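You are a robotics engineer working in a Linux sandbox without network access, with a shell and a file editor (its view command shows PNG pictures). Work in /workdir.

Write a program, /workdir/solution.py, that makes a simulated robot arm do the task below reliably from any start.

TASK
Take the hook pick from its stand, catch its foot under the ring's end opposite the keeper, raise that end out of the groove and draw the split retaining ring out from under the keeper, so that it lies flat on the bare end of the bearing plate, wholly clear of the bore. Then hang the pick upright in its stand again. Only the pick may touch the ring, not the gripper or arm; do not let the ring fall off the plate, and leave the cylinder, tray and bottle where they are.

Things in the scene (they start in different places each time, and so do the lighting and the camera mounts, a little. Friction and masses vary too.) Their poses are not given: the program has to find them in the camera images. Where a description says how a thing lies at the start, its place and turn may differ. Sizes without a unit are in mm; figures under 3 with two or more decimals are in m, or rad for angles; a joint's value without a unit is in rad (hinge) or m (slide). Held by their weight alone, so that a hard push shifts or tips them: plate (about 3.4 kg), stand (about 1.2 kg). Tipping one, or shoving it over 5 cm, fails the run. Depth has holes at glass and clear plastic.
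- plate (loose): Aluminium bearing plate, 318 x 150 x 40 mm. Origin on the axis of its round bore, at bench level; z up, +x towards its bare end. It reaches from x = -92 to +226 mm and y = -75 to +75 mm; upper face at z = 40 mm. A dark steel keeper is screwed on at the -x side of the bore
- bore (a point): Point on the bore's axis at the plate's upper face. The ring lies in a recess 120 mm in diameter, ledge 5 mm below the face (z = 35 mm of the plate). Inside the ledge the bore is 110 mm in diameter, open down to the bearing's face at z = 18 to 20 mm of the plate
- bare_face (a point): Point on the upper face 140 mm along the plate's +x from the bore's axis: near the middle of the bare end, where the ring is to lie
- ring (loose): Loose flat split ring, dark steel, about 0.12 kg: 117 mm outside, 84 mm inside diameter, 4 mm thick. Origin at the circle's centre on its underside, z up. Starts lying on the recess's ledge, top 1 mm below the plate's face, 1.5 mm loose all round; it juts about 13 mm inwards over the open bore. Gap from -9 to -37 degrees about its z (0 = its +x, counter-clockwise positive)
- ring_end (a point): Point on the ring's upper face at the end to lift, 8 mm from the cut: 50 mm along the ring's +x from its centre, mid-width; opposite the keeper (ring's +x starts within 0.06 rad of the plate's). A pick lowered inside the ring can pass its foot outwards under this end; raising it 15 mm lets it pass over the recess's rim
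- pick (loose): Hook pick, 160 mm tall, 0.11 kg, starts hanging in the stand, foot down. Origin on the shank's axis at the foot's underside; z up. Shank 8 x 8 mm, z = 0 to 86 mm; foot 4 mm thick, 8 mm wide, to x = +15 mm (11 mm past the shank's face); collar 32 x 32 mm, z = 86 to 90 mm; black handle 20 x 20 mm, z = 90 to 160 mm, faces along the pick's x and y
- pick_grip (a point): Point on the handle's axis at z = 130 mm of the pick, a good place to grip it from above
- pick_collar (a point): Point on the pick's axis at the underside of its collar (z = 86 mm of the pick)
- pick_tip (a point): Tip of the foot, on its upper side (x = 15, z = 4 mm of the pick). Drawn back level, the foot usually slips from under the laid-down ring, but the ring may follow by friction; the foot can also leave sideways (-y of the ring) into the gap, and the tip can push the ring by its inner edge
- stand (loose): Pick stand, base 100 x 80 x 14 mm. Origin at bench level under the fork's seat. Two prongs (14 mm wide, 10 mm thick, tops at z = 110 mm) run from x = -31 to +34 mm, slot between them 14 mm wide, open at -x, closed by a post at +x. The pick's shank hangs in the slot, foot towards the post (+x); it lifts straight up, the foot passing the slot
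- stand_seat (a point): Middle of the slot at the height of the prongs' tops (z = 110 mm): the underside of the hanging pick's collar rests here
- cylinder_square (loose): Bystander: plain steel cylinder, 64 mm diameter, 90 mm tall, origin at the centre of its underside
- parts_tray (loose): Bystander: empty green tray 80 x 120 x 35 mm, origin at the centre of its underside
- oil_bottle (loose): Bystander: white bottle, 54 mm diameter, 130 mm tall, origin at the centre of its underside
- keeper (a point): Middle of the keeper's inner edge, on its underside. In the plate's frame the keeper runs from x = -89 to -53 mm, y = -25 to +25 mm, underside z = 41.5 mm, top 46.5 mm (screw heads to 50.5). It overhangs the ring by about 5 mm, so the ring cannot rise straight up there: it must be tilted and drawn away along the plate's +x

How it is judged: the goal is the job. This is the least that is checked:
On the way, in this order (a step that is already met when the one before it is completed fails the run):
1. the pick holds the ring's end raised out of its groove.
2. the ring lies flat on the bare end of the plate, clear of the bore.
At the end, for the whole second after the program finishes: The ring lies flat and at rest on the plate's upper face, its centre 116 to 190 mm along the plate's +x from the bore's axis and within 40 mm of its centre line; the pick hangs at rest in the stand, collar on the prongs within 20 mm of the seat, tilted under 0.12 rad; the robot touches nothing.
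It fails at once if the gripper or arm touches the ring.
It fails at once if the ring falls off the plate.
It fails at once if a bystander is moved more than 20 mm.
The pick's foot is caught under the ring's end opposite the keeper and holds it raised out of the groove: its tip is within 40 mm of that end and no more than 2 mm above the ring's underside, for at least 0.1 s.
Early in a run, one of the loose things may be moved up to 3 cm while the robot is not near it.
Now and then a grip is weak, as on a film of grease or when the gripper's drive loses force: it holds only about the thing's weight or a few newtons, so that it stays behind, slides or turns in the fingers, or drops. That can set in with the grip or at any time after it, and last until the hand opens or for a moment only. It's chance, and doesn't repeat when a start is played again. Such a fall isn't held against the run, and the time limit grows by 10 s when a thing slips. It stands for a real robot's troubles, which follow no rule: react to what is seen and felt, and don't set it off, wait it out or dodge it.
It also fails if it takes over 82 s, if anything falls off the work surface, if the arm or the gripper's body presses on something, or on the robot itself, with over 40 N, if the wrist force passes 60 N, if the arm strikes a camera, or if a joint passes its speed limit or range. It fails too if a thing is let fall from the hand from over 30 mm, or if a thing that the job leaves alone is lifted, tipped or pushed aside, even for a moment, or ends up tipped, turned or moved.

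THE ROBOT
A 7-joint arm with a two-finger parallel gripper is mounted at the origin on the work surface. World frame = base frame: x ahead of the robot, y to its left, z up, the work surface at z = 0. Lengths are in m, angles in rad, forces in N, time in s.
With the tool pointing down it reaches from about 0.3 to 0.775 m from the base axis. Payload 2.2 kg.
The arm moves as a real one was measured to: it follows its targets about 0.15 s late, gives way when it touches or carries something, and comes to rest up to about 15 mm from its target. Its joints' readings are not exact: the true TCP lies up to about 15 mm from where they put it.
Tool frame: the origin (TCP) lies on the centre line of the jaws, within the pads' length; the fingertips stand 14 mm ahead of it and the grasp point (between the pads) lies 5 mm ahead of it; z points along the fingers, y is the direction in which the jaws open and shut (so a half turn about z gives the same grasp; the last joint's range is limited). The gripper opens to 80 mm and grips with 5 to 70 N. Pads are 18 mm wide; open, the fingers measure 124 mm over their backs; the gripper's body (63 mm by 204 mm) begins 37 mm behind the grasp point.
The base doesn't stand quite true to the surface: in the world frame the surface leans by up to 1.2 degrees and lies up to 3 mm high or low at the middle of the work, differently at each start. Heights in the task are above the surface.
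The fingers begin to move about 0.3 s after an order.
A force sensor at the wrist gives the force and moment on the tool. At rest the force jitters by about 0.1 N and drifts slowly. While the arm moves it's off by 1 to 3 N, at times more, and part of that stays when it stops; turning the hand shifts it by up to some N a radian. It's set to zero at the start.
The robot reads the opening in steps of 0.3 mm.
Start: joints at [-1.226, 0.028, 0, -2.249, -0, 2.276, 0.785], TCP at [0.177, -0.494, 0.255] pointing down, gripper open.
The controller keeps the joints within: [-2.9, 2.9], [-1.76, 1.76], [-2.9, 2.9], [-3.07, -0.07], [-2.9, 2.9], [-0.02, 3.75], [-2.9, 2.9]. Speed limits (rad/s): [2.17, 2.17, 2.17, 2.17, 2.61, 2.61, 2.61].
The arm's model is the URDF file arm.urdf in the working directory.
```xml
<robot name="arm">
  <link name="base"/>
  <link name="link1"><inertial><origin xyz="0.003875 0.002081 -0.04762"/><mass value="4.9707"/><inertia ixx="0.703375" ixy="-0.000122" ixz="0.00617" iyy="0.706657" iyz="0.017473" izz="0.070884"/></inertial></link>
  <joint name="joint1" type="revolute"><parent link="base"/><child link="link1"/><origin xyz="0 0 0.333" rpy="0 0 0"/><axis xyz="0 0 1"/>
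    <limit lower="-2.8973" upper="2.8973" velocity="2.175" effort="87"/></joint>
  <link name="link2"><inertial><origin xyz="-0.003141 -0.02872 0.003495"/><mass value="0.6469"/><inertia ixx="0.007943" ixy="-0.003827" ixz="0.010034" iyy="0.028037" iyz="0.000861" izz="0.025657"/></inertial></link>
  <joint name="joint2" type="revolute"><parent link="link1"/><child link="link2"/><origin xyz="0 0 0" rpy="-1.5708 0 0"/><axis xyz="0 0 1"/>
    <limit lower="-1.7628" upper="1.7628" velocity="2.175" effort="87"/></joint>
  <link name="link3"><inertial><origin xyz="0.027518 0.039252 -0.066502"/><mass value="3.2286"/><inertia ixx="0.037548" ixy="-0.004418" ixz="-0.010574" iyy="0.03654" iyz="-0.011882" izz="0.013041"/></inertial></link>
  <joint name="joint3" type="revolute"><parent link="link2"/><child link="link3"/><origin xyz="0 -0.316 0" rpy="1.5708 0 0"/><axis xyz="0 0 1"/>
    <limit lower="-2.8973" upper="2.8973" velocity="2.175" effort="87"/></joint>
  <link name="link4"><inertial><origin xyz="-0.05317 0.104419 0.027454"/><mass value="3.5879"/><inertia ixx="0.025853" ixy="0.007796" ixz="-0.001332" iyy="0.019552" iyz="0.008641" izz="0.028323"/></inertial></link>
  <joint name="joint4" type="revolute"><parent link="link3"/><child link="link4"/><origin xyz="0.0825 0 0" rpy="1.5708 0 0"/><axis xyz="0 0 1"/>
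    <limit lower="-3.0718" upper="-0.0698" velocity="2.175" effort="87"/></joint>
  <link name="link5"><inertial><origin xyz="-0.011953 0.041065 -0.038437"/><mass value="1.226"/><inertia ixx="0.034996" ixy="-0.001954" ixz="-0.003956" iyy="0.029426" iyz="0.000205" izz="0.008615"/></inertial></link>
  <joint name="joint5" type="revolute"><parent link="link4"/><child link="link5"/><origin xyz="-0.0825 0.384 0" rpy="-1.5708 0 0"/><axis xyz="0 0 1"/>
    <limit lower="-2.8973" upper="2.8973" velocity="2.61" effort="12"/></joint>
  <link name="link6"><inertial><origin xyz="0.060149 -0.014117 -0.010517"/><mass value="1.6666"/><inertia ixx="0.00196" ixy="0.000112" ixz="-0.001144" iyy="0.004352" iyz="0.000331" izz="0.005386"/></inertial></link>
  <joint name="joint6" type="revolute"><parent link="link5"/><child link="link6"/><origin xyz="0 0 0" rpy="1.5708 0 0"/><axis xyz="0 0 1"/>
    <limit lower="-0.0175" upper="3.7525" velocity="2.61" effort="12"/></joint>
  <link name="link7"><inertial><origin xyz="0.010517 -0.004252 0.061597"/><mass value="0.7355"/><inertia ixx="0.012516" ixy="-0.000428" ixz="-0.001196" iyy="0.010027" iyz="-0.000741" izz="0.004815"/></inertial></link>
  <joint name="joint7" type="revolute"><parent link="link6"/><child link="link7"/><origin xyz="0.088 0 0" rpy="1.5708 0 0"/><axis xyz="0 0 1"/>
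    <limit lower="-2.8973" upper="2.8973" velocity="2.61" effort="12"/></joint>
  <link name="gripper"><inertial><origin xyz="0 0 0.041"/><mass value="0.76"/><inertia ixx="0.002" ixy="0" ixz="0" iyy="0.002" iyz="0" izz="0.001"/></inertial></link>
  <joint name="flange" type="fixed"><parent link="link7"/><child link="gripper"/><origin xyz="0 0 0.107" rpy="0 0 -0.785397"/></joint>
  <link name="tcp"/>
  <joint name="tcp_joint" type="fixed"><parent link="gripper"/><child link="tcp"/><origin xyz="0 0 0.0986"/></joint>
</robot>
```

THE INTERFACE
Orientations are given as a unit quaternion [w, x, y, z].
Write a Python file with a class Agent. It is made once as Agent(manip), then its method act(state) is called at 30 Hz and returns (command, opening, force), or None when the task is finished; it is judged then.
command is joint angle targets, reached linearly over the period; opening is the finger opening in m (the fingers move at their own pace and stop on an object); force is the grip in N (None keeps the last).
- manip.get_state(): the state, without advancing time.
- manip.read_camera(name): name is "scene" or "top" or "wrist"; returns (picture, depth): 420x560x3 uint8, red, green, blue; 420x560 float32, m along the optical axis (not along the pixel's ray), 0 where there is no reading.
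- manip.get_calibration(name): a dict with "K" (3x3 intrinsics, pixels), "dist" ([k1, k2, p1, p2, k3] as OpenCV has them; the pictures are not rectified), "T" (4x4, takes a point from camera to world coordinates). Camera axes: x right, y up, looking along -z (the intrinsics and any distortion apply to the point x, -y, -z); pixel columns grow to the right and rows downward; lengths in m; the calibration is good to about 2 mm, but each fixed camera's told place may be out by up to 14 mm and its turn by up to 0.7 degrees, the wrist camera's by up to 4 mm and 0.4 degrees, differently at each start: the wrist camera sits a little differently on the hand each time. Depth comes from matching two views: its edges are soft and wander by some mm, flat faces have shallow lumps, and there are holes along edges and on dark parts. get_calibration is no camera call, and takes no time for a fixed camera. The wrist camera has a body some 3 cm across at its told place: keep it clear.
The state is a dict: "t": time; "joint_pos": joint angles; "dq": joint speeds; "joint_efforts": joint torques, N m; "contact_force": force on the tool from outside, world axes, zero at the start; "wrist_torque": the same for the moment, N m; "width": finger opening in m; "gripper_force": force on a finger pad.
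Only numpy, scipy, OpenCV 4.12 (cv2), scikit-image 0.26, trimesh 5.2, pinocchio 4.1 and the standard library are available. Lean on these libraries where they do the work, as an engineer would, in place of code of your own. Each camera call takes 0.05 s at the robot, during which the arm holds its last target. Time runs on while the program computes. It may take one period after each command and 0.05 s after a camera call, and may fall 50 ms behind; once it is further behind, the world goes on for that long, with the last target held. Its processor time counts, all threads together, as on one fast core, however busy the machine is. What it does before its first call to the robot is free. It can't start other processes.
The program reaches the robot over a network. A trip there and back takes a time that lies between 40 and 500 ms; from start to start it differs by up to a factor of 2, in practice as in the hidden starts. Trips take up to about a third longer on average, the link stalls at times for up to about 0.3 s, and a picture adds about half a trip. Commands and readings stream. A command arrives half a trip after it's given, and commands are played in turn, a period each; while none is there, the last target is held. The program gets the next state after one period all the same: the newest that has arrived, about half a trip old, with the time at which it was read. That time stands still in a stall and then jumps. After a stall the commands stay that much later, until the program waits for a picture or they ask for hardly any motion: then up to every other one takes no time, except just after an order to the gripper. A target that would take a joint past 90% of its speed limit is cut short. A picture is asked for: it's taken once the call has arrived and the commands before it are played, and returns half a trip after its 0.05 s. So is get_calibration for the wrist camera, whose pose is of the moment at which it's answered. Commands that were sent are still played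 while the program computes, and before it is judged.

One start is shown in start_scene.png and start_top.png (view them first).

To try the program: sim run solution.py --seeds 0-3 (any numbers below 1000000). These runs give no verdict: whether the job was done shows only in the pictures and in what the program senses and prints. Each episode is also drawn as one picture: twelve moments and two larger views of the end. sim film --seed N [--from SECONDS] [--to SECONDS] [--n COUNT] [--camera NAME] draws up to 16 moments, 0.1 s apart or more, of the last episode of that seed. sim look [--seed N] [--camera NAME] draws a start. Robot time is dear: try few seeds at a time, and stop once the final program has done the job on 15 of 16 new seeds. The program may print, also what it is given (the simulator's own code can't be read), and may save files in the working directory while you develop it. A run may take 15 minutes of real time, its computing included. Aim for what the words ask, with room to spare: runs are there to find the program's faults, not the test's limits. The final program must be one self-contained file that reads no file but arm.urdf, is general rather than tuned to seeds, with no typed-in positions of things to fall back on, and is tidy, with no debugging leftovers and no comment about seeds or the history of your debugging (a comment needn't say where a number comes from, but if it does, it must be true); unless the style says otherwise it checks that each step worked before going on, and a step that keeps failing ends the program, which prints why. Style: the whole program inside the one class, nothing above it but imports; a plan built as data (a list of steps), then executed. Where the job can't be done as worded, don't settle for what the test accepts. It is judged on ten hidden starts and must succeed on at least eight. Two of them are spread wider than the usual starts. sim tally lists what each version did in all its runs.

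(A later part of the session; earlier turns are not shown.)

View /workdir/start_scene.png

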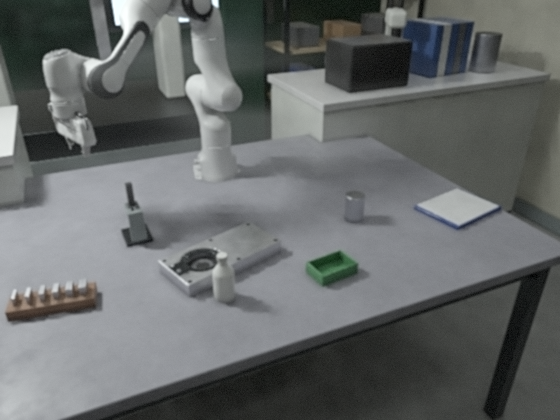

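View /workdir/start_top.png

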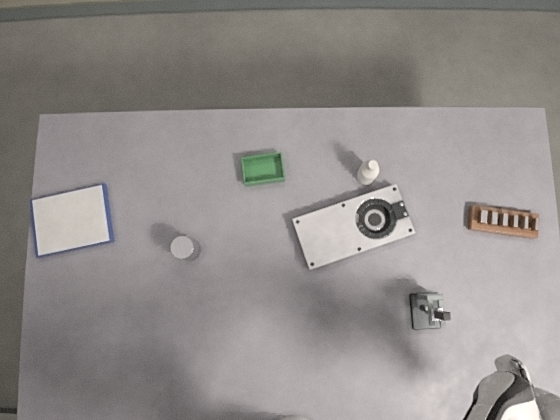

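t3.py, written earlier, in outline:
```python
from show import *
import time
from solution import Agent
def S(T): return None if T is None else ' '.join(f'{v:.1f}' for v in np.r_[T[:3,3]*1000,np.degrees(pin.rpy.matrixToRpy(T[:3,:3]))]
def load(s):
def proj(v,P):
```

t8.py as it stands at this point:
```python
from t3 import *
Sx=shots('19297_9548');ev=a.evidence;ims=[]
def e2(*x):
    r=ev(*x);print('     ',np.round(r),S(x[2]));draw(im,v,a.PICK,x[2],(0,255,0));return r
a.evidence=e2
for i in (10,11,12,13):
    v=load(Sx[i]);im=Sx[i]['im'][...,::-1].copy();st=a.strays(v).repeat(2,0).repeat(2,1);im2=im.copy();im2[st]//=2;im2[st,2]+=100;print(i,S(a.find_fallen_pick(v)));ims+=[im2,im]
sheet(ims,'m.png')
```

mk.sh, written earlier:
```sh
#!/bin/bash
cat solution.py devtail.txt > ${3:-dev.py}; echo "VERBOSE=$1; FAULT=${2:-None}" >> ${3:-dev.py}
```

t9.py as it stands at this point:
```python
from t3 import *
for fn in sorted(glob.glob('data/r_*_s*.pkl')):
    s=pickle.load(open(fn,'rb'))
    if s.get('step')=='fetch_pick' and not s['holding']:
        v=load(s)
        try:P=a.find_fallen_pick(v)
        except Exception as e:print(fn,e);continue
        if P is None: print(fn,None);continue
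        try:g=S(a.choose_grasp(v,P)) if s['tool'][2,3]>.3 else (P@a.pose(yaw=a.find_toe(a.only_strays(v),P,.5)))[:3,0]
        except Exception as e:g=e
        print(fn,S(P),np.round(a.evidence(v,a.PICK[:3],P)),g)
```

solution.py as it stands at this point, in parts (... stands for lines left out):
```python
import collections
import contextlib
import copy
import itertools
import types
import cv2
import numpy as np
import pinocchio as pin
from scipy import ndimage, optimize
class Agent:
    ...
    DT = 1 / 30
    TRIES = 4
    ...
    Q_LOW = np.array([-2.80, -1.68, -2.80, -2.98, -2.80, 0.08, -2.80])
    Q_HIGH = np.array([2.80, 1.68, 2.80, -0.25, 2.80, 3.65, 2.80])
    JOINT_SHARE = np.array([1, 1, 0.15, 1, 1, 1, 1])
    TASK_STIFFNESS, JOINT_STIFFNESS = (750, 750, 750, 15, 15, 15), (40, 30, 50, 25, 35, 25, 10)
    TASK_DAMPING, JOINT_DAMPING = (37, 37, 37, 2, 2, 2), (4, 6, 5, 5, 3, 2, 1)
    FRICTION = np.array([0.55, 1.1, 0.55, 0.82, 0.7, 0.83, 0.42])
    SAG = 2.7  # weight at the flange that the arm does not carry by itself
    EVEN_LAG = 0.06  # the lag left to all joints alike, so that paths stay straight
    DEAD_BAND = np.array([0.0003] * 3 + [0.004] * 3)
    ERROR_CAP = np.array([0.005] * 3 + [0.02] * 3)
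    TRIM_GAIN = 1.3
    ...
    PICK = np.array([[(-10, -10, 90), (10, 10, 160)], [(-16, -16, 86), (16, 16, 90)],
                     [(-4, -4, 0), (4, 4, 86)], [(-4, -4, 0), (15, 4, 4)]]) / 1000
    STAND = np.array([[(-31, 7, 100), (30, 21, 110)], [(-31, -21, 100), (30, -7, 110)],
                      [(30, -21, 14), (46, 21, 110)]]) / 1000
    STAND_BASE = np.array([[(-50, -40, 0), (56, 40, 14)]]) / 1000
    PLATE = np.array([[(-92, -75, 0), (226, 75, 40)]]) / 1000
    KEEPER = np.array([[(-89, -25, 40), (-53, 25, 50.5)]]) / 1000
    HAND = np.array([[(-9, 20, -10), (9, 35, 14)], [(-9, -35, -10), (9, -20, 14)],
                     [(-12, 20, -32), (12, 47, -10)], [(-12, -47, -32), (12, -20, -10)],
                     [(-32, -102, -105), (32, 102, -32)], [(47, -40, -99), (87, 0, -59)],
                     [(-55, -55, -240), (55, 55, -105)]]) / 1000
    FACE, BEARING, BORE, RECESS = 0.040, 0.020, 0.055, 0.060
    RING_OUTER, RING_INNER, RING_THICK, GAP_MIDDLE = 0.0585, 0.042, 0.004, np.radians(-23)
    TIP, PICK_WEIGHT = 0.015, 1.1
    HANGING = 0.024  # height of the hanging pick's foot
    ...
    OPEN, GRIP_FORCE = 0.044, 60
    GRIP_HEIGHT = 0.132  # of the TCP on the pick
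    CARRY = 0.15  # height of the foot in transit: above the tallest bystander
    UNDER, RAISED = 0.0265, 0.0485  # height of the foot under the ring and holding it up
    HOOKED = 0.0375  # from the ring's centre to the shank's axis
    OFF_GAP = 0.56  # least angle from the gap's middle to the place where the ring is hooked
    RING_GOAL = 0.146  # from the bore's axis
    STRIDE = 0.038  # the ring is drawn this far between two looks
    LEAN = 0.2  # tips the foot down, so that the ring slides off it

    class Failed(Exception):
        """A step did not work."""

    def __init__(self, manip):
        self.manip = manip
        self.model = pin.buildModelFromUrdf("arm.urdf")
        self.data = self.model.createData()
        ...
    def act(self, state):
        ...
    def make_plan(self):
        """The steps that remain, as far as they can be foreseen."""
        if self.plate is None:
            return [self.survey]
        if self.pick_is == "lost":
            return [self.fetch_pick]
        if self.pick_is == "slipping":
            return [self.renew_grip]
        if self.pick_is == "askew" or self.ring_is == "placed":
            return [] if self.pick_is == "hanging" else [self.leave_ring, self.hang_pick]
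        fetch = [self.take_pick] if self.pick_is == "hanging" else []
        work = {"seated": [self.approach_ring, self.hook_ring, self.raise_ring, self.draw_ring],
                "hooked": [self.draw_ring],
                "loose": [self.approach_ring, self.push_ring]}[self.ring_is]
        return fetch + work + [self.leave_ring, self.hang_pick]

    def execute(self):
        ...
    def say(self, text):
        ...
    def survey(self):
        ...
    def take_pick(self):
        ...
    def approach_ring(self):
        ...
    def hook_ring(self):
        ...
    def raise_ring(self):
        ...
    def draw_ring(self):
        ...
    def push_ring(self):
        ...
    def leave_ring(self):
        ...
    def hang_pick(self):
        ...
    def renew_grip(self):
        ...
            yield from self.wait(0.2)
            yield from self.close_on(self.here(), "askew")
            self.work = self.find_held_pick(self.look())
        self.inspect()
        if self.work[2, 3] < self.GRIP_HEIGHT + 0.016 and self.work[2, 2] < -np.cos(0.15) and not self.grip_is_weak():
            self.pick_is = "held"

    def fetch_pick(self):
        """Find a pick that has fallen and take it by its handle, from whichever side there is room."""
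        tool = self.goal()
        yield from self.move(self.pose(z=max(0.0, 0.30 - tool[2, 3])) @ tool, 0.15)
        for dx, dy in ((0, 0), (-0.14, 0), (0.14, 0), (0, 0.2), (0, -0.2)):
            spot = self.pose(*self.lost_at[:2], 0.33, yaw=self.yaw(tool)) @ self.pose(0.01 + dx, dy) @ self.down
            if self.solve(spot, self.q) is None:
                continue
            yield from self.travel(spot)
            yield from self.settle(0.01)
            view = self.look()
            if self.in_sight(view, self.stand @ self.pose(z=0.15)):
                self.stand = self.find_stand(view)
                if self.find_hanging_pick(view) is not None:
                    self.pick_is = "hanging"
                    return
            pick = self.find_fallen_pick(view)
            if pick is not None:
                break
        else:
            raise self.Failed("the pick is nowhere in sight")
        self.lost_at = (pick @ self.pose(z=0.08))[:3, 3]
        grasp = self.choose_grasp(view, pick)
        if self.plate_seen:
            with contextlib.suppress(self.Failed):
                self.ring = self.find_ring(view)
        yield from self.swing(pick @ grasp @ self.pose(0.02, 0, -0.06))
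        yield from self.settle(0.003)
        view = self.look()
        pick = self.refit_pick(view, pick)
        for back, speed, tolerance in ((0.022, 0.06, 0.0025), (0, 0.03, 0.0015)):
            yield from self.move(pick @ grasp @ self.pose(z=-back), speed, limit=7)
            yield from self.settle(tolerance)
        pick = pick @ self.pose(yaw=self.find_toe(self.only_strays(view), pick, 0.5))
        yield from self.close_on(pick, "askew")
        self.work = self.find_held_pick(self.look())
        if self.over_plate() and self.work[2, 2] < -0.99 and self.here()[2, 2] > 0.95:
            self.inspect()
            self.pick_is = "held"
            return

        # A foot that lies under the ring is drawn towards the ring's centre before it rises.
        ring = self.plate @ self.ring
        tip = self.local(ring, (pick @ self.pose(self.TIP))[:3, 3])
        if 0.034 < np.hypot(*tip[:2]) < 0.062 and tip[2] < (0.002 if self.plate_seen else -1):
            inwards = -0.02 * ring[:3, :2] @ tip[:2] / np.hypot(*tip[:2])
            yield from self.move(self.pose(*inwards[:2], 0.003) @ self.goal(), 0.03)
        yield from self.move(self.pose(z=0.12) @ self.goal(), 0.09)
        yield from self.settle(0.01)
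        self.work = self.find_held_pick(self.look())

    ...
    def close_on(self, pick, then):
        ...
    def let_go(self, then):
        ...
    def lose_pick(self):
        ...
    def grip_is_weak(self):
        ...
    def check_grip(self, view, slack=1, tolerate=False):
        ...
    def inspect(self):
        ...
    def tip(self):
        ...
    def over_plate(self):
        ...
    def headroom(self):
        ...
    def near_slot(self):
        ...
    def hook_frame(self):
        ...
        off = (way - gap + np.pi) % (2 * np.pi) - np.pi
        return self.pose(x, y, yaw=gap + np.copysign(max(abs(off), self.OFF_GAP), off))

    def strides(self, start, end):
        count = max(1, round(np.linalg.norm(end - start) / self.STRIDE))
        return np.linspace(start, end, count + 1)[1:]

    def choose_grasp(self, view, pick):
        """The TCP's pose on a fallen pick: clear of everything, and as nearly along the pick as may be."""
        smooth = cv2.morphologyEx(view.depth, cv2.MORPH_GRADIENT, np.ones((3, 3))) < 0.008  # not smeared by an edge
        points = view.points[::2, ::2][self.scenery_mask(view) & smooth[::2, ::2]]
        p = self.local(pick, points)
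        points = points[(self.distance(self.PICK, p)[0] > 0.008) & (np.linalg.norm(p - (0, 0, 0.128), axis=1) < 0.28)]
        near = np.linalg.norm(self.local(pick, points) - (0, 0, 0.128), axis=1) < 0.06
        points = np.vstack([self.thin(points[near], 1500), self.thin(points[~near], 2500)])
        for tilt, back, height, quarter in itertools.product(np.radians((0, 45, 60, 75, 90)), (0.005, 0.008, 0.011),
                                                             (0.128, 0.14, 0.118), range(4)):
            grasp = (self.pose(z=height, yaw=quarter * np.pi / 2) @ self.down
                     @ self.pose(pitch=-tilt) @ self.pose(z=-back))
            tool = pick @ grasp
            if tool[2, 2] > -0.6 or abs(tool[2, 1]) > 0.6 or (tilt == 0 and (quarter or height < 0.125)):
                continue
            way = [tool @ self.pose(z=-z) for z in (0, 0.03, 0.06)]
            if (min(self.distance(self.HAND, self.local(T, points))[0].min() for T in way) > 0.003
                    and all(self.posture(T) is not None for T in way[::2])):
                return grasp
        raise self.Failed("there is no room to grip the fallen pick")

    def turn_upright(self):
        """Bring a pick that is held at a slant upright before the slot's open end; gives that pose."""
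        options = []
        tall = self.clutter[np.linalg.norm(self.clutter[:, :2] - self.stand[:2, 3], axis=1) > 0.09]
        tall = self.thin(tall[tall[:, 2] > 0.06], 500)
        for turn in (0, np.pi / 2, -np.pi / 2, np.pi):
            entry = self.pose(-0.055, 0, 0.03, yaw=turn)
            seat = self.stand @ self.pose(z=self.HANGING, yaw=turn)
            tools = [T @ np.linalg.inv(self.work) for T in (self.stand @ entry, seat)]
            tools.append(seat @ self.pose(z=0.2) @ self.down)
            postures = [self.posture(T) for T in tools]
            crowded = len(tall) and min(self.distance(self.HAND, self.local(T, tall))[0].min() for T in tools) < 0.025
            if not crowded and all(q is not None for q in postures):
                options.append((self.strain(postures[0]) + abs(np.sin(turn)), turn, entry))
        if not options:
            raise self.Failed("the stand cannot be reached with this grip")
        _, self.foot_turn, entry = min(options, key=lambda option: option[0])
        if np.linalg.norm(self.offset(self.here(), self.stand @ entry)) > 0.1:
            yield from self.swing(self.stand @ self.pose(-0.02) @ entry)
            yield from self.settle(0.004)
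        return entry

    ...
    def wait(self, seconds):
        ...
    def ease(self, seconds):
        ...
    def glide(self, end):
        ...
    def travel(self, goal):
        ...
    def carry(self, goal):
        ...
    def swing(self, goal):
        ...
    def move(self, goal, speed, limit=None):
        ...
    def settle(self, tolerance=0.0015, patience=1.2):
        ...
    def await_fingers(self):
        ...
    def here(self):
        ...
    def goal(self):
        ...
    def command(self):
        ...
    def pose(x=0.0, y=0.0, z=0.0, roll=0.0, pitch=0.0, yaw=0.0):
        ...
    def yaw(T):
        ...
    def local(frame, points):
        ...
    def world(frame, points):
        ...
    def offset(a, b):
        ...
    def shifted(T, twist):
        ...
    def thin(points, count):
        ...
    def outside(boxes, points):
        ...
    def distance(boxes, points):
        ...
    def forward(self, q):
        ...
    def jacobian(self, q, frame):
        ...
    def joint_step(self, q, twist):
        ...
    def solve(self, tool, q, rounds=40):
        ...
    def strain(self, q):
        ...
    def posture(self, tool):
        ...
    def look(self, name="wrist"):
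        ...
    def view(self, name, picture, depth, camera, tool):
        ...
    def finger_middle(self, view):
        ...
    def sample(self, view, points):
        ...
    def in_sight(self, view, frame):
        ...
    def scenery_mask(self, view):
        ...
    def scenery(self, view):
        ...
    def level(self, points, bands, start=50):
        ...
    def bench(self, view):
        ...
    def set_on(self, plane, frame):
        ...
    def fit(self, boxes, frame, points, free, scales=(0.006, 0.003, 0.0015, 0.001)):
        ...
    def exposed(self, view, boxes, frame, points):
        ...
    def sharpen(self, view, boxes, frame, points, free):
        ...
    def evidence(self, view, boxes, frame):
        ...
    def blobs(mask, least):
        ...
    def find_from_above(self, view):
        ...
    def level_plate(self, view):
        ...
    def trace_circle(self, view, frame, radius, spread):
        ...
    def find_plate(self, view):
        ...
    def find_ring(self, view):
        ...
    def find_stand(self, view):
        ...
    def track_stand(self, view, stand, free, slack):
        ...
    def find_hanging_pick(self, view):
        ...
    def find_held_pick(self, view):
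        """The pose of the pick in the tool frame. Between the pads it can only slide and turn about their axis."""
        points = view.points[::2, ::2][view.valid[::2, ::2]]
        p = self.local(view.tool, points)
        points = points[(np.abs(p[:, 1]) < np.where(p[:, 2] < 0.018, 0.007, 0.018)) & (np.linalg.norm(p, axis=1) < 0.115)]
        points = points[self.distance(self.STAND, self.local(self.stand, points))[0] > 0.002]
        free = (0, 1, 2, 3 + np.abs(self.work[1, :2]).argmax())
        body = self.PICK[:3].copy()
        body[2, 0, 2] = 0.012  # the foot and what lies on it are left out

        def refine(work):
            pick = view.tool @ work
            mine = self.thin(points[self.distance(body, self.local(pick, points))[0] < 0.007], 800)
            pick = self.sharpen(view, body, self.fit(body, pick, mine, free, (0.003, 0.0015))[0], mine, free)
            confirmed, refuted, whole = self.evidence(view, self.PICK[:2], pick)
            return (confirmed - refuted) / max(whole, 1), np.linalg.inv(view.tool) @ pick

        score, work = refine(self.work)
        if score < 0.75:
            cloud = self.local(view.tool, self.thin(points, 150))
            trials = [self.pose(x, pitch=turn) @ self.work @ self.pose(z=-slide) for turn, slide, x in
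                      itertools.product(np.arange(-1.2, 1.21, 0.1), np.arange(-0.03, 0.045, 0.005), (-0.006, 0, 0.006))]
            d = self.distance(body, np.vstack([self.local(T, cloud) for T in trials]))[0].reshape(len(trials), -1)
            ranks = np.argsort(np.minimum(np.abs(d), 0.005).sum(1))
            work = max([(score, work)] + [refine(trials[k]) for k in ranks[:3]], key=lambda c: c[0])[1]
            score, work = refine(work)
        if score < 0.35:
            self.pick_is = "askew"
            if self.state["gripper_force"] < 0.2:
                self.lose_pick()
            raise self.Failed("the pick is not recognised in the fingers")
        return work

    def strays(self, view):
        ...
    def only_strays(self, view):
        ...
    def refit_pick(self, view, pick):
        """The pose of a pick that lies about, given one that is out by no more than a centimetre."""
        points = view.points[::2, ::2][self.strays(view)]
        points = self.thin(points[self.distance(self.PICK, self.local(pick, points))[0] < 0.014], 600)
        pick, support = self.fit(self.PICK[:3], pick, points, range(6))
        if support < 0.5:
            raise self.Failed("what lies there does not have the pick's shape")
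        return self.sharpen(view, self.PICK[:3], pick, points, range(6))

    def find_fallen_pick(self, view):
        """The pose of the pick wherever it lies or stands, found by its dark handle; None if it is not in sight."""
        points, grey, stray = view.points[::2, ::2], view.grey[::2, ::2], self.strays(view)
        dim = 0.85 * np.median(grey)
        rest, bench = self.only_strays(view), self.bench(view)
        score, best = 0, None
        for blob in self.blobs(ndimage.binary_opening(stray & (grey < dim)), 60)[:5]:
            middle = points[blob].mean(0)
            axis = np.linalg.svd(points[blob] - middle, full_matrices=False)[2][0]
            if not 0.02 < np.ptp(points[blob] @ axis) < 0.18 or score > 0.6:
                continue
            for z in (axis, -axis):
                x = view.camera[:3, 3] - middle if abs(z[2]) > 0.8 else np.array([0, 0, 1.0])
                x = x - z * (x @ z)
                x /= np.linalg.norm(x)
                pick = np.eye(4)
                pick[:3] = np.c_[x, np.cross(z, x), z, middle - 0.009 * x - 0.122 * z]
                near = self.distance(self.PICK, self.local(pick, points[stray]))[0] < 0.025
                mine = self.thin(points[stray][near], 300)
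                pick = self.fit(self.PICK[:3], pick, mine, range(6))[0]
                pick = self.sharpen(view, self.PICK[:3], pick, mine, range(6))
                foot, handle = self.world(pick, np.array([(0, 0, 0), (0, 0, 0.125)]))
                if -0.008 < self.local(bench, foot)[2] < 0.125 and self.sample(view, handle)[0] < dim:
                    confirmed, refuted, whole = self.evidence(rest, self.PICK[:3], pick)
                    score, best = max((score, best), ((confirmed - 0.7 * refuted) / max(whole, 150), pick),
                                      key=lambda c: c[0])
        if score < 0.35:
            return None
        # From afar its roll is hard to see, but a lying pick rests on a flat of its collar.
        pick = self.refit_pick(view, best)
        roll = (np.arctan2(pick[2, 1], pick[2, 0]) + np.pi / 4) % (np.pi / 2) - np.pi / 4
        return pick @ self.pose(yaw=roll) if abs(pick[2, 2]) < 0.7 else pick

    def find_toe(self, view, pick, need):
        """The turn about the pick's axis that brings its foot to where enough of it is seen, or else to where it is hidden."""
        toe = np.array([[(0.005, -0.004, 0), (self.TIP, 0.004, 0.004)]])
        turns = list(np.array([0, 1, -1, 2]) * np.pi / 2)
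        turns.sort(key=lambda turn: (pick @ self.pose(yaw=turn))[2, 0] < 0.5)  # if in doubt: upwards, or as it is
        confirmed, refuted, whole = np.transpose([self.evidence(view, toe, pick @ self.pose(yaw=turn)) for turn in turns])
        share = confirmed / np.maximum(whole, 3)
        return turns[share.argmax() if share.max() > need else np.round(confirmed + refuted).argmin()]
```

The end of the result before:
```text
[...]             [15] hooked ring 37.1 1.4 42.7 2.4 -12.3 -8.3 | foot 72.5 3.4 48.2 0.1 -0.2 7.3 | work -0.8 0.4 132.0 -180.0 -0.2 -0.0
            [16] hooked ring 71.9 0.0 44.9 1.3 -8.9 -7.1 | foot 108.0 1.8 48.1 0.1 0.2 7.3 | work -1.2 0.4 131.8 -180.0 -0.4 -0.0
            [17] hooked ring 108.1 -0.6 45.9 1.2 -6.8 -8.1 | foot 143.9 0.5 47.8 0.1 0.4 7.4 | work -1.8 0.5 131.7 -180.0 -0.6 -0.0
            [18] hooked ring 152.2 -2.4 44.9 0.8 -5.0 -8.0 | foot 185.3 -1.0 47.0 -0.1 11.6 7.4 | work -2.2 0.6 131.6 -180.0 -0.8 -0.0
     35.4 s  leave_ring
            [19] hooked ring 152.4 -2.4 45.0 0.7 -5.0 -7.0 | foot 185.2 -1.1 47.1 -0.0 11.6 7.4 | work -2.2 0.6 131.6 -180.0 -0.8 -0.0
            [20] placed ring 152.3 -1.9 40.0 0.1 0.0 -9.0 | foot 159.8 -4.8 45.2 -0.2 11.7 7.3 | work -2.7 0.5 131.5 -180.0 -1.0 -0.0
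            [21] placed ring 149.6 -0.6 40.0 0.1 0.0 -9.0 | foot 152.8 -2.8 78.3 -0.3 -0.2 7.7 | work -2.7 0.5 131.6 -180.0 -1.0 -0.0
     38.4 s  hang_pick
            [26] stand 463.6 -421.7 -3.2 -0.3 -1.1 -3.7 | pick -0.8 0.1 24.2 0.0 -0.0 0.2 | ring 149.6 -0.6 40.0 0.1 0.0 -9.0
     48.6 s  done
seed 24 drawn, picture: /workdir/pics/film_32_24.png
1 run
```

```bash
cd /workdir; cat > t8.py <<'E'
from t3 import *
ims=[]
for tag,i in(('19781_12597',15),('19781_12597',17),('19297_9548',10),('17978_30853',16)):
    s=shots(tag)[i];v=load(s);im=s['im'][...,::-1].copy();P=a.find_fallen_pick(v);draw(im,v,a.PICK,P,(0,255,0));ims.append(im);print(S(P))
    smooth=cv2.morphologyEx(v.depth,cv2.MORPH_GRADIENT,np.ones((3,3)))<0.008
    pts=v.points[::2,::2][a.scenery_mask(v)&smooth[::2,::2]];pts=pts[a.distance(a.PICK,a.local(P,pts))[0]>.008]
    for tilt in(0,45,60,90):
      for q in range(4):
        T=P@a.pose(z=.128,yaw=q*np.pi/2)@a.down@a.pose(pitch=-np.radians(tilt))@a.pose(z=-.008)
        if T[2,2]>-.6 or abs(T[2,1])>.6:continue
        L=a.local(T,pts);d=a.distance(a.HAND,L)[0];print('  ',tilt,q,d.min().round(4),(d<.003).sum(),L[d.argmin()],a.posture(T) is not None)
sheet(ims,'m.png')
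E
python3 t8.py
```

View /workdir/m.png

```text
554.0 -246.3 17.8 -0.0 -80.0 76.6
   45 0 -0.0316 1304 [ 0.0004 -0.0157 -0.0655] True
   60 0 -0.0319 1393 [ 0.0001 -0.0172 -0.0651] True
   90 0 -0.0089 303 [-0.0231 -0.0278 -0.051 ] True
554.9 -247.3 19.3 -0.0 -80.2 77.0
   45 0 -0.0317 1330 [-0.0003 -0.0154 -0.0712] True
   60 0 -0.0318 1441 [ 0.0002 -0.0184 -0.0678] True
   90 0 -0.0102 397 [-0.0214 -0.0231 -0.0422] True
496.7 -108.6 45.5 0.1 -1.0 107.0
   0 0 -0.0196 9 [ 0.035   0.0354 -0.127 ] True
   0 1 -0.0201 10 [ 0.0119 -0.0136 -0.0595] False
   0 2 -0.0196 9 [-0.035  -0.0354 -0.127 ] True
   0 3 -0.0201 10 [-0.0119  0.0136 -0.0595] True
   45 0 0.0044 0 [-0.059   0.0567 -0.1059] True
   45 1 0.0004 1 [-0.0055 -0.0196 -0.0057] True
   45 2 0.0061 0 [-0.0381  0.0119 -0.0494] True
   45 3 -0.0086 3 [-0.0464 -0.0388 -0.1185] True
503.0 337.3 15.2 0.0 -82.7 -21.2
   45 0 -0.0261 384 [ 0.0059 -0.0076 -0.0687] True
   60 0 -0.0317 602 [-0.0003 -0.0482 -0.068 ] True
   90 0 -0.0297 1015 [-0.0023 -0.0488 -0.0748] True
```

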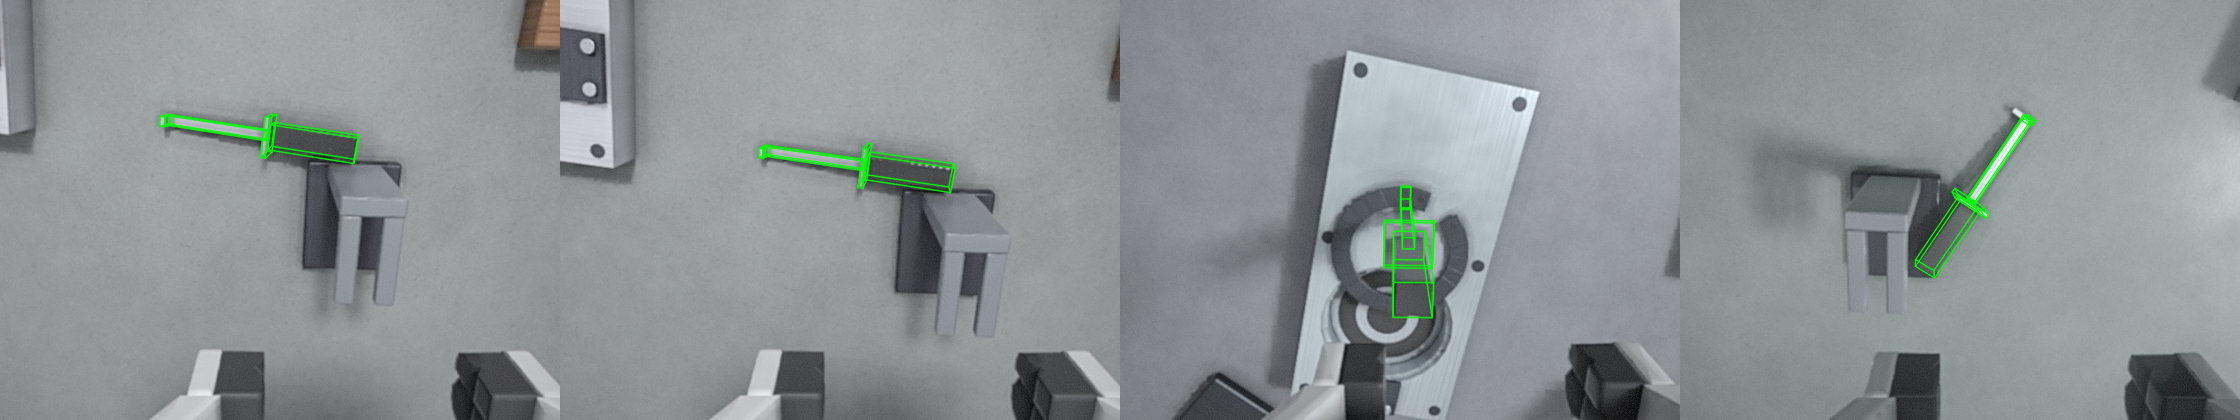

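```bash
cd /workdir; python3 - <<'E'
s=open('solution.py').read()
def rep(a,b):
    global s
    assert s.count(a)==1,(s.count(a),a)
    s=s.replace(a,b)
def between(a,b,new):
    global s
    i=s.index(a);j=s.index(b,i) if b else len(s);s=s[:i]+new+s[j:]
between("        grasp = self.choose_grasp(view, pick)\n","        pick = pick @ self.pose(yaw=self.find_toe",'''        if self.plate_seen:
            with contextlib.suppress(self.Failed):
                self.ring = self.find_ring(view)
        obstacles = self.obstacles(view, pick)
        grasp = self.choose_grasp(obstacles, pick, self.HANDLE_GRASPS)
        if grasp is None:
            yield from self.shift_pick(view, obstacles, pick)
            raise self.Failed("there was no room at the handle; the pick has been moved into the clear")
        view, pick = yield from self.reach_for(pick, grasp)
''')
between("    def choose_grasp","    def turn_upright",'''    def obstacles(self, view, pick):
        """Points on all that is around a fallen pick, dense close to it."""
        smooth = cv2.morphologyEx(view.depth, cv2.MORPH_GRADIENT, np.ones((3, 3))) < 0.008  # not smeared by an edge
        points = view.points[::2, ::2][self.scenery_mask(view) & smooth[::2, ::2]]
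        points = points[points[:, 2] < self.CARRY + 0.01]
        apart = self.distance(self.PICK, self.local(pick, points))[0]
        raised = self.local(self.bench(view), points)[:, 2] > 0.005
        groups = ((apart > 0.008) & (apart < 0.035), (apart >= 0.035) & raised, (apart >= 0.035) & ~raised)
        return np.vstack([self.thin(points[group], count) for group, count in zip(groups, (1500, 1500, 600))])

    def clearance(self, boxes, frames, obstacles):
        return min(self.distance(boxes, self.local(T, obstacles))[0].min(initial=1) for T in frames)

    def choose_grasp(self, obstacles, pick, grasps):
        """The first TCP pose on a fallen pick that is within reach and clear of everything, or None."""
        tilts, heights, flips = grasps
        for tilt, back, height, quarter, flip in itertools.product(tilts, (0.005, 0.008, 0.011), heights, range(4), flips):
            grasp = (self.pose(z=height, yaw=quarter * np.pi / 2) @ self.down
                     @ self.pose(pitch=-np.radians(tilt)) @ self.pose(z=-back, yaw=flip))
            tool = pick @ grasp
            if tool[2, 2] > -0.6 or abs(tool[2, 1]) > 0.6 or (tilt == 0 and (quarter or height < 0.125)):
                continue
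            way = [tool, tool @ self.pose(z=-0.03), tool @ self.pose(0.02, 0, -0.06)]
            if (all(self.clearance(self.HAND, [T], obstacles) > 0.003 for T in way)
                    and all(self.posture(T) is not None for T in way[::2])):
                return grasp
        return None

    def reach_for(self, pick, grasp):
        """Put the open fingers around a fallen pick after a closer look; gives that picture and the pick's pose."""
        yield from self.swing(pick @ grasp @ self.pose(0.02, 0, -0.06))
        yield from self.settle(0.003)
        view = self.look()
        pick = self.refit_pick(view, pick)
        for back, speed, tolerance in ((0.022, 0.06, 0.0025), (0, 0.03, 0.0015)):
            yield from self.move(pick @ grasp @ self.pose(z=-back), speed, limit=7)
            yield from self.settle(tolerance)
        return view, pick

    def choose_place(self, view, obstacles, pick, grasp):
        """The shortest shift that takes a lying pick to bare bench where its handle can be gripped, or None."""
        bench = self.bench(view)
        ends = self.world(pick, np.array([(0, 0, 0), (0, 0, 0.088), (0, 0, 0.16)]))
        sink = np.min(self.local(bench, ends)[:, 2] - (0.004, 0.016, 0.010))
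        cover = self.local(bench, ends[0] + np.linspace(-0.1, 1.1, 13)[:, None] * (ends[2] - ends[0])) * (1, 1, 0)
        cover = self.world(bench, np.vstack([cover + (x, y, 0) for x in (-0.02, 0.02) for y in (-0.02, 0.02)]))
        for reach, bearing in itertools.product((0.06, 0.10, 0.14, 0.18), np.radians(np.arange(0, 360, 30))):
            shift = bench[:3, :2] @ (reach * np.cos(bearing), reach * np.sin(bearing))
            beside = self.distance(self.PICK, self.local(pick, cover + shift))[0] > 0.025
            if np.any(self.sample(view, cover + shift)[1][beside] < -0.006):
                continue
            way = [self.pose(*(u * shift + (0, 0, 0.025))) @ pick for u in np.linspace(0, 1, 6)]
            shift[2] -= sink
            if (self.clearance(self.PICK, way, obstacles) > 0.006
                    and self.clearance(self.HAND, [T @ grasp for T in way], obstacles) > 0.006
                    and self.posture(way[-1] @ grasp) is not None
                    and self.choose_grasp(obstacles, self.pose(*shift) @ pick, ((45,), (0.128,), (0,))) is not None):
                return shift
        return None

    def shift_pick(self, view, obstacles, pick):
        """Move a pick whose handle lies too close to something, holding it by its shank."""
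        grasp = self.choose_grasp(obstacles, pick, self.SHANK_GRASPS)
        shift = None if grasp is None else self.choose_place(view, obstacles, pick, grasp)
        if shift is None:
            raise self.Failed("there is no room to grip the fallen pick")
        yield from self.reach_for(pick, grasp)
        self.opening = 0.0
        yield from self.await_fingers()
        start = self.goal()
        try:
            for stop in ((0, 0, 0.025), (*shift[:2], 0.025), shift + (0, 0, 0.002)):
                yield from self.move(self.pose(*stop) @ start, 0.08, limit=8)
            yield from self.settle(0.002)
            self.lost_at = self.lost_at + shift
        finally:
            self.opening = self.OPEN
        yield from self.await_fingers()

''')
rep("crowded = len(tall) and min(self.distance(self.HAND, self.local(T, tall))[0].min() for T in tools) < 0.025","crowded = self.clearance(self.HAND, tools, tall) < 0.025")
between("        if score < 0.35:\n            return None\n        # From afar","    def find_toe",'''        return self.refit_pick(view, best) if score > 0.35 else None

''')
rep('''        return self.sharpen(view, self.PICK[:3], pick, points, range(6))
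''','''        pick = self.sharpen(view, self.PICK[:3], pick, points, range(6))
        # Its roll is hard to see, but a lying pick rests on a flat of its collar.
        roll = (np.arctan2(pick[2, 1], pick[2, 0]) + np.pi / 4) % (np.pi / 2) - np.pi / 4
        return pick @ self.pose(yaw=roll) if abs(pick[2, 2]) < 0.7 else pick
''')
rep('''    class Failed''','''    # Ways to grip a fallen pick, best first: degrees between hand and pick, heights on the pick, half turns
    HANDLE_GRASPS = ((0, 45, 60, 75, 90), (0.128, 0.14, 0.118), (0,))
    SHANK_GRASPS = ((90, 110, 130), (0.065, 0.05, 0.035), (0, np.pi))

    class Failed''')
open('solution.py','w').write(s)
E
cat > t9.py <<'E'
from t3 import *
for fn in sorted(glob.glob('data/r_*_s*.pkl')):
    s=pickle.load(open(fn,'rb'))
    if s.get('step')=='fetch_pick' and not s['holding'] and s['tool'][2,3]>.3:
        v=load(s);P=a.find_fallen_pick(v);t=time.time()
        if P is None: print(fn,None);continue
        o=a.obstacles(v,P);g=a.choose_grasp(o,P,a.HANDLE_GRASPS);sh=None
        if g is None:
            g=a.choose_grasp(o,P,a.SHANK_GRASPS);sh=g is not None and a.choose_place(v,o,P,g)
        print(fn,S(P),'|',S(g),sh,round(time.time()-t,2))
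E
python3 t9.py
./mk.sh 0 "('hang_pick',1.0,0.024,0.4)" d1.py;./mk.sh 0 "('hang_pick',1.6,0.024,0.4)" d2.py
(sim run d1.py --seeds 23; sim run d2.py --seeds 16) | cut -c1-150
```

```text
data/r_16993_12300_s04.pkl 450.9 40.2 49.7 -0.0 -85.8 86.7 | 3.5 0.0 121.5 180.0 45.0 0.0 None 0.18
data/r_17978_30853_s15.pkl 503.0 337.9 15.6 -0.0 -82.4 -21.3 | 8.0 0.0 65.0 151.1 90.0 -28.9 [-0.    -0.1    0.001] 0.85
data/r_17978_30853_s16.pkl 503.0 337.3 15.2 0.0 -82.7 -21.2 | 8.0 0.0 65.0 151.1 90.0 -28.9 [-0.     -0.14    0.0015] 1.03
data/r_17978_30853_s17.pkl 503.2 337.2 15.1 -0.0 -82.7 -21.0 | 8.0 0.0 65.0 151.1 90.0 -28.9 None 0.86
data/r_17978_30853_s18.pkl 503.0 337.1 15.1 -0.0 -82.5 -21.3 | 8.0 0.0 65.0 151.1 90.0 -28.9 [-0.     -0.14    0.0016] 1.08
data/r_18209_1494_s08.pkl 633.3 -59.6 33.3 0.0 -68.4 83.2 | 3.5 0.0 131.5 180.0 45.0 0.0 None 0.15
data/r_18209_1494_s09.pkl None
data/r_18209_1494_s10.pkl 632.0 -59.2 30.2 0.0 -67.9 82.5 | 3.5 0.0 131.5 180.0 45.0 0.0 None 0.13
data/r_18456_3841_s04.pkl 539.2 229.6 11.5 -0.0 -73.5 73.3 | 3.5 0.0 131.5 180.0 45.0 0.0 None 0.16
data/r_19106_7677_s03.pkl 513.8 233.9 32.7 -1.0 -0.5 8.9 | 0.0 0.0 133.0 180.0 -0.0 0.0 None 0.12
data/r_19297_9548_s10.pkl 496.7 -108.6 45.5 0.1 -1.0 107.0 | 0.0 0.0 133.0 180.0 -0.0 0.0 None 0.12
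data/r_19297_9548_s11.pkl None
data/r_19781_12597_s15.pkl 554.0 -246.3 17.8 -0.0 -80.0 76.6 | 8.0 0.0 65.0 151.1 90.0 -28.9 None 0.67
data/r_19781_12597_s16.pkl 554.3 -247.3 18.3 0.0 -80.0 77.0 | 8.0 0.0 65.0 151.1 90.0 -28.9 [-0.0899  0.1558 -0.0064] 1.43
data/r_19781_12597_s17.pkl 554.9 -247.3 19.3 -0.0 -80.2 77.0 | 8.0 0.0 65.0 151.1 90.0 -28.9 None 1.38
data/r_19781_12597_s18.pkl 554.9 -246.3 18.2 0.0 -80.1 77.1 | 8.0 0.0 65.0 151.1 90.0 -28.9 [ 0.0866 -0.05    0.0036] 1.17
seed 23: ran (33.89 s, 1.49 s of it while the program computed)
  peaks (forces smoothed over 0.04 s; joint_speed as a share of its limit): {'wrist_N': 3.27, 'joint_speed': 0.4}
  printed:
    tag 20143_16090
      0.0 s  survey
      0.2 s  take_pick
      8.6 s  approach_ring
     13.1 s  hook_ring
     15.3 s  raise_ring
     16.6 s  draw_ring
     22.3 s  leave_ring
     25.2 s  hang_pick
       FAULT ('hang_pick', 1.0, 0.024, 0.4) 26.2
     27.2 s  hang_pick failed: the pick has left the fingers
     27.7 s  fetch_pick
     29.3 s  fetch_pick failed: there is no room to grip the fallen pick
     29.6 s  fetch_pick
     30.7 s  fetch_pick failed: there is no room to grip the fallen pick
     31.0 s  fetch_pick
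     31.5 s  fetch_pick failed: there is no room to grip the fallen pick
     31.8 s  fetch_pick
     32.3 s  fetch_pick failed: there is no room to grip the fallen pick
     32.3 s  giving up: this step keeps failing
seed 23 drawn, picture: /workdir/pics/film_33_23.png
1 run
seed 16: ran (42.13 s, 0.41 s of it while the program computed)
  peaks (forces smoothed over 0.04 s; joint_speed as a share of its limit): {'wrist_N': 2.91, 'joint_speed': 0.93}
  printed:
    tag 20259_17524
      0.0 s  survey
      0.2 s  take_pick
     10.1 s  approach_ring
     15.9 s  hook_ring
     18.1 s  raise_ring
     19.4 s  draw_ring
     25.3 s  leave_ring
     28.2 s  hang_pick
       FAULT ('hang_pick', 1.6, 0.024, 0.4) 29.8333
     30.9 s  hang_pick failed: the pick has left the fingers
     31.4 s  fetch_pick
     38.2 s  fetch_pick failed: a pose is out of reach
     38.6 s  fetch_pick
     39.8 s  fetch_pick failed: a pose is out of reach
     40.3 s  fetch_pick
     40.4 s  fetch_pick failed: a pose is out of reach
     40.7 s  fetch_pick
     40.7 s  fetch_pick failed: a pose is out of reach
     40.7 s  giving up: this step keeps failing
seed 16 drawn, picture: /workdir/pics/film_34_16.png
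1 run
```

```bash
cd /workdir; cat > t8.py <<'E'
from t3 import *
ims=[]
for tag,i in(('20143_16090',15),('20143_16090',17),('20259_17524',15),('20259_17524',16)):
    try:s=shots(tag)[i]
    except: continue
    v=load(s);im=s['im'][...,::-1].copy();P=a.find_fallen_pick(v);ims.append(im);print(S(P))
    if P is None: continue
    draw(im,v,a.PICK,P,(0,255,0));o=a.obstacles(v,P);g=a.choose_grasp(o,P,a.HANDLE_GRASPS);g2=a.choose_grasp(o,P,a.SHANK_GRASPS);print(S(g),S(g2))
    if g is None and g2 is not None:
        print(a.clearance(a.PICK,[a.pose(z=.025)@P],o),a.clearance(a.HAND,[a.pose(z=.025)@P@g2],o),a.choose_place(v,o,P,g2))
sheet(ims,'m.png')
for l in loadlog('20259_17524')[800::10]: s=l[0];print(round(s['t'],2),round(s['width'],4),s['contact_force'].round(1),l[1].round(2),S(fk(s['joint_pos'])))
E
python3 t8.py
```

View /workdir/m.png

```text
586.1 -269.6 19.4 -0.0 -80.7 61.3
None 8.0 0.0 65.0 151.1 90.0 -28.9
0.00012565870637117234 0.027548955047599667 None
587.0 -269.9 20.4 -0.0 -80.6 61.6
None 11.0 0.0 65.0 151.1 90.0 -28.9
0.0005274522012647109 0.029173190719116737 None
483.8 391.5 15.3 -0.0 -83.6 19.8
3.5 0.0 131.5 180.0 45.0 0.0 None
468.4 399.8 9.3 -0.0 -82.3 20.2
3.5 0.0 131.5 180.0 45.0 0.0 None
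30.93 0.0057 [-2.3 -0.  -0.6] [ 0.86  0.13 -0.   -2.04 -0.03  2.18  1.46] 395.5 425.8 284.2 179.3 -1.5 17.8
31.27 0.0003 [0.4 0.3 0.2] [ 0.86  0.13 -0.   -2.04 -0.03  2.18  1.46] 377.0 436.8 283.2 179.3 -1.5 12.4
31.58 0.0245 [0.4 0.6 0.2] [ 0.86  0.11 -0.   -2.03 -0.03  2.15  1.46] 379.2 434.9 283.1 179.3 -1.6 12.1
31.91 0.044 [0.9 1.  0.4] [ 0.83  0.12 -0.   -1.97 -0.01  2.1   1.42] 380.0 435.5 296.9 179.4 -1.7 12.1
32.27 0.044 [ 0.7 -0.1  0.4] [ 0.79  0.13 -0.   -1.91 -0.    2.04  1.37] 397.3 428.9 315.3 179.4 -1.1 11.8
32.98 0.044 [0.2 0.4 0.3] [ 0.79  0.13 -0.   -1.91  0.    2.04  1.37] 417.3 419.5 329.7 179.8 -0.3 11.7
33.32 0.044 [ 0.8 -0.3 -0.6] [ 0.88  0.13 -0.07 -1.95  0.14  2.15  1.24] 415.2 422.5 329.6 -179.6 -0.2 12.2
33.64 0.044 [ 0.6 -0.3 -0.3] [ 1.09  0.14 -0.22 -2.03  0.47  2.39  0.93] 397.1 456.7 322.2 -171.3 -0.9 17.5
33.98 0.044 [-0.2  1.   0.6] [ 1.35  0.14 -0.41 -2.14  0.89  2.71  0.53] 376.8 505.2 314.6 -158.0 -7.4 23.0
34.31 0.044 [1.1 2.5 1.3] [ 1.63  0.15 -0.62 -2.25  1.32  3.04  0.12] 375.1 522.0 304.8 -149.0 -20.7 21.5
34.64 0.044 [ 1.4  2.5 -0.6] [ 1.86  0.15 -0.79 -2.34  1.7   3.32 -0.23] 381.1 478.5 280.9 -152.1 -33.5 16.2
34.9 0.044 [-0.4  1.8  1.6] [ 2.    0.15 -0.89 -2.4   1.92  3.49 -0.44] 372.8 421.1 258.9 -162.5 -38.8 15.9
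35.31 0.044 [0.5 0.6 0.9] [ 2.03  0.17 -0.91 -2.43  1.89  3.5  -0.39] 348.3 354.5 239.4 -178.0 -39.5 19.6
35.63 0.044 [-0.   0.7  1.2] [ 2.01  0.27 -0.91 -2.67  1.    3.46  0.57] 341.9 340.5 233.2 179.0 -38.9 20.5
35.98 0.044 [0.9 0.6 1.7] [ 1.85  0.47 -0.87 -2.73  0.25  3.57  1.31] 346.7 340.4 204.7 179.1 -39.3 20.6
36.31 0.044 [1.  0.5 0.5] [ 1.8   0.61 -0.85 -2.71  0.05  3.64  1.55] 348.8 343.7 166.2 179.0 -39.9 20.8
36.65 0.044 [ 0.3  1.  -1.2] [ 1.8   0.61 -0.85 -2.71  0.05  3.64  1.55] 340.3 337.7 94.8 179.5 -38.5 20.2
36.98 0.044 [0.3 0.6 0.4] [ 1.8   0.61 -0.85 -2.71  0.05  3.64  1.55] 343.8 341.8 88.0 178.8 -39.4 20.9
37.32 0.044 [0.2 0.5 0.3] [ 1.8   0.61 -0.85 -2.71  0.05  3.64  1.55] 339.6 341.8 92.5 179.9 -38.7 20.2
37.99 0.044 [0.5 0.4 0.4] [ 1.8   0.62 -0.85 -2.71  0.04  3.64  1.56] 338.6 340.0 94.3 -179.7 -38.3 19.7
38.33 0.044 [0.2 0.7 0.9] [ 1.8   0.65 -0.85 -2.7   0.01  3.65  1.61] 339.2 341.6 91.2 -179.9 -38.2 20.0
38.66 0.044 [0.3 0.9 0.4] [ 1.8   0.64 -0.85 -2.7   0.02  3.65  1.6 ] 340.6 341.6 83.2 179.4 -38.3 20.5
38.99 0.044 [ 0.7  0.9 -0.2] [ 1.85  0.48 -0.87 -2.73  0.24  3.56  1.33] 340.7 341.7 85.8 179.6 -38.5 20.3
39.32 0.044 [0.  0.8 0.5] [ 2.05  0.26 -0.92 -2.61  1.25  3.44  0.33] 346.7 344.6 125.0 179.1 -40.1 20.4
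39.67 0.044 [-0.1  1.  -0.6] [ 2.02  0.09 -0.92 -2.34  2.11  3.58 -0.7 ] 347.0 342.8 185.0 178.9 -40.3 20.2
39.9 0.044 [ 0.5  0.1 -0.8] [ 2.02  0.04 -0.92 -2.3   2.17  3.64 -0.79] 355.0 338.0 214.4 177.9 -41.0 20.5
40.31 0.044 [ 0.4  1.  -0. ] [ 2.02  0.04 -0.92 -2.3   2.17  3.64 -0.79] 344.4 341.6 273.5 178.0 -40.0 20.4
40.66 0.044 [0.6 0.9 0.2] [ 2.02  0.04 -0.92 -2.3   2.17  3.65 -0.8 ] 339.2 342.6 285.4 179.8 -38.4 20.2
```

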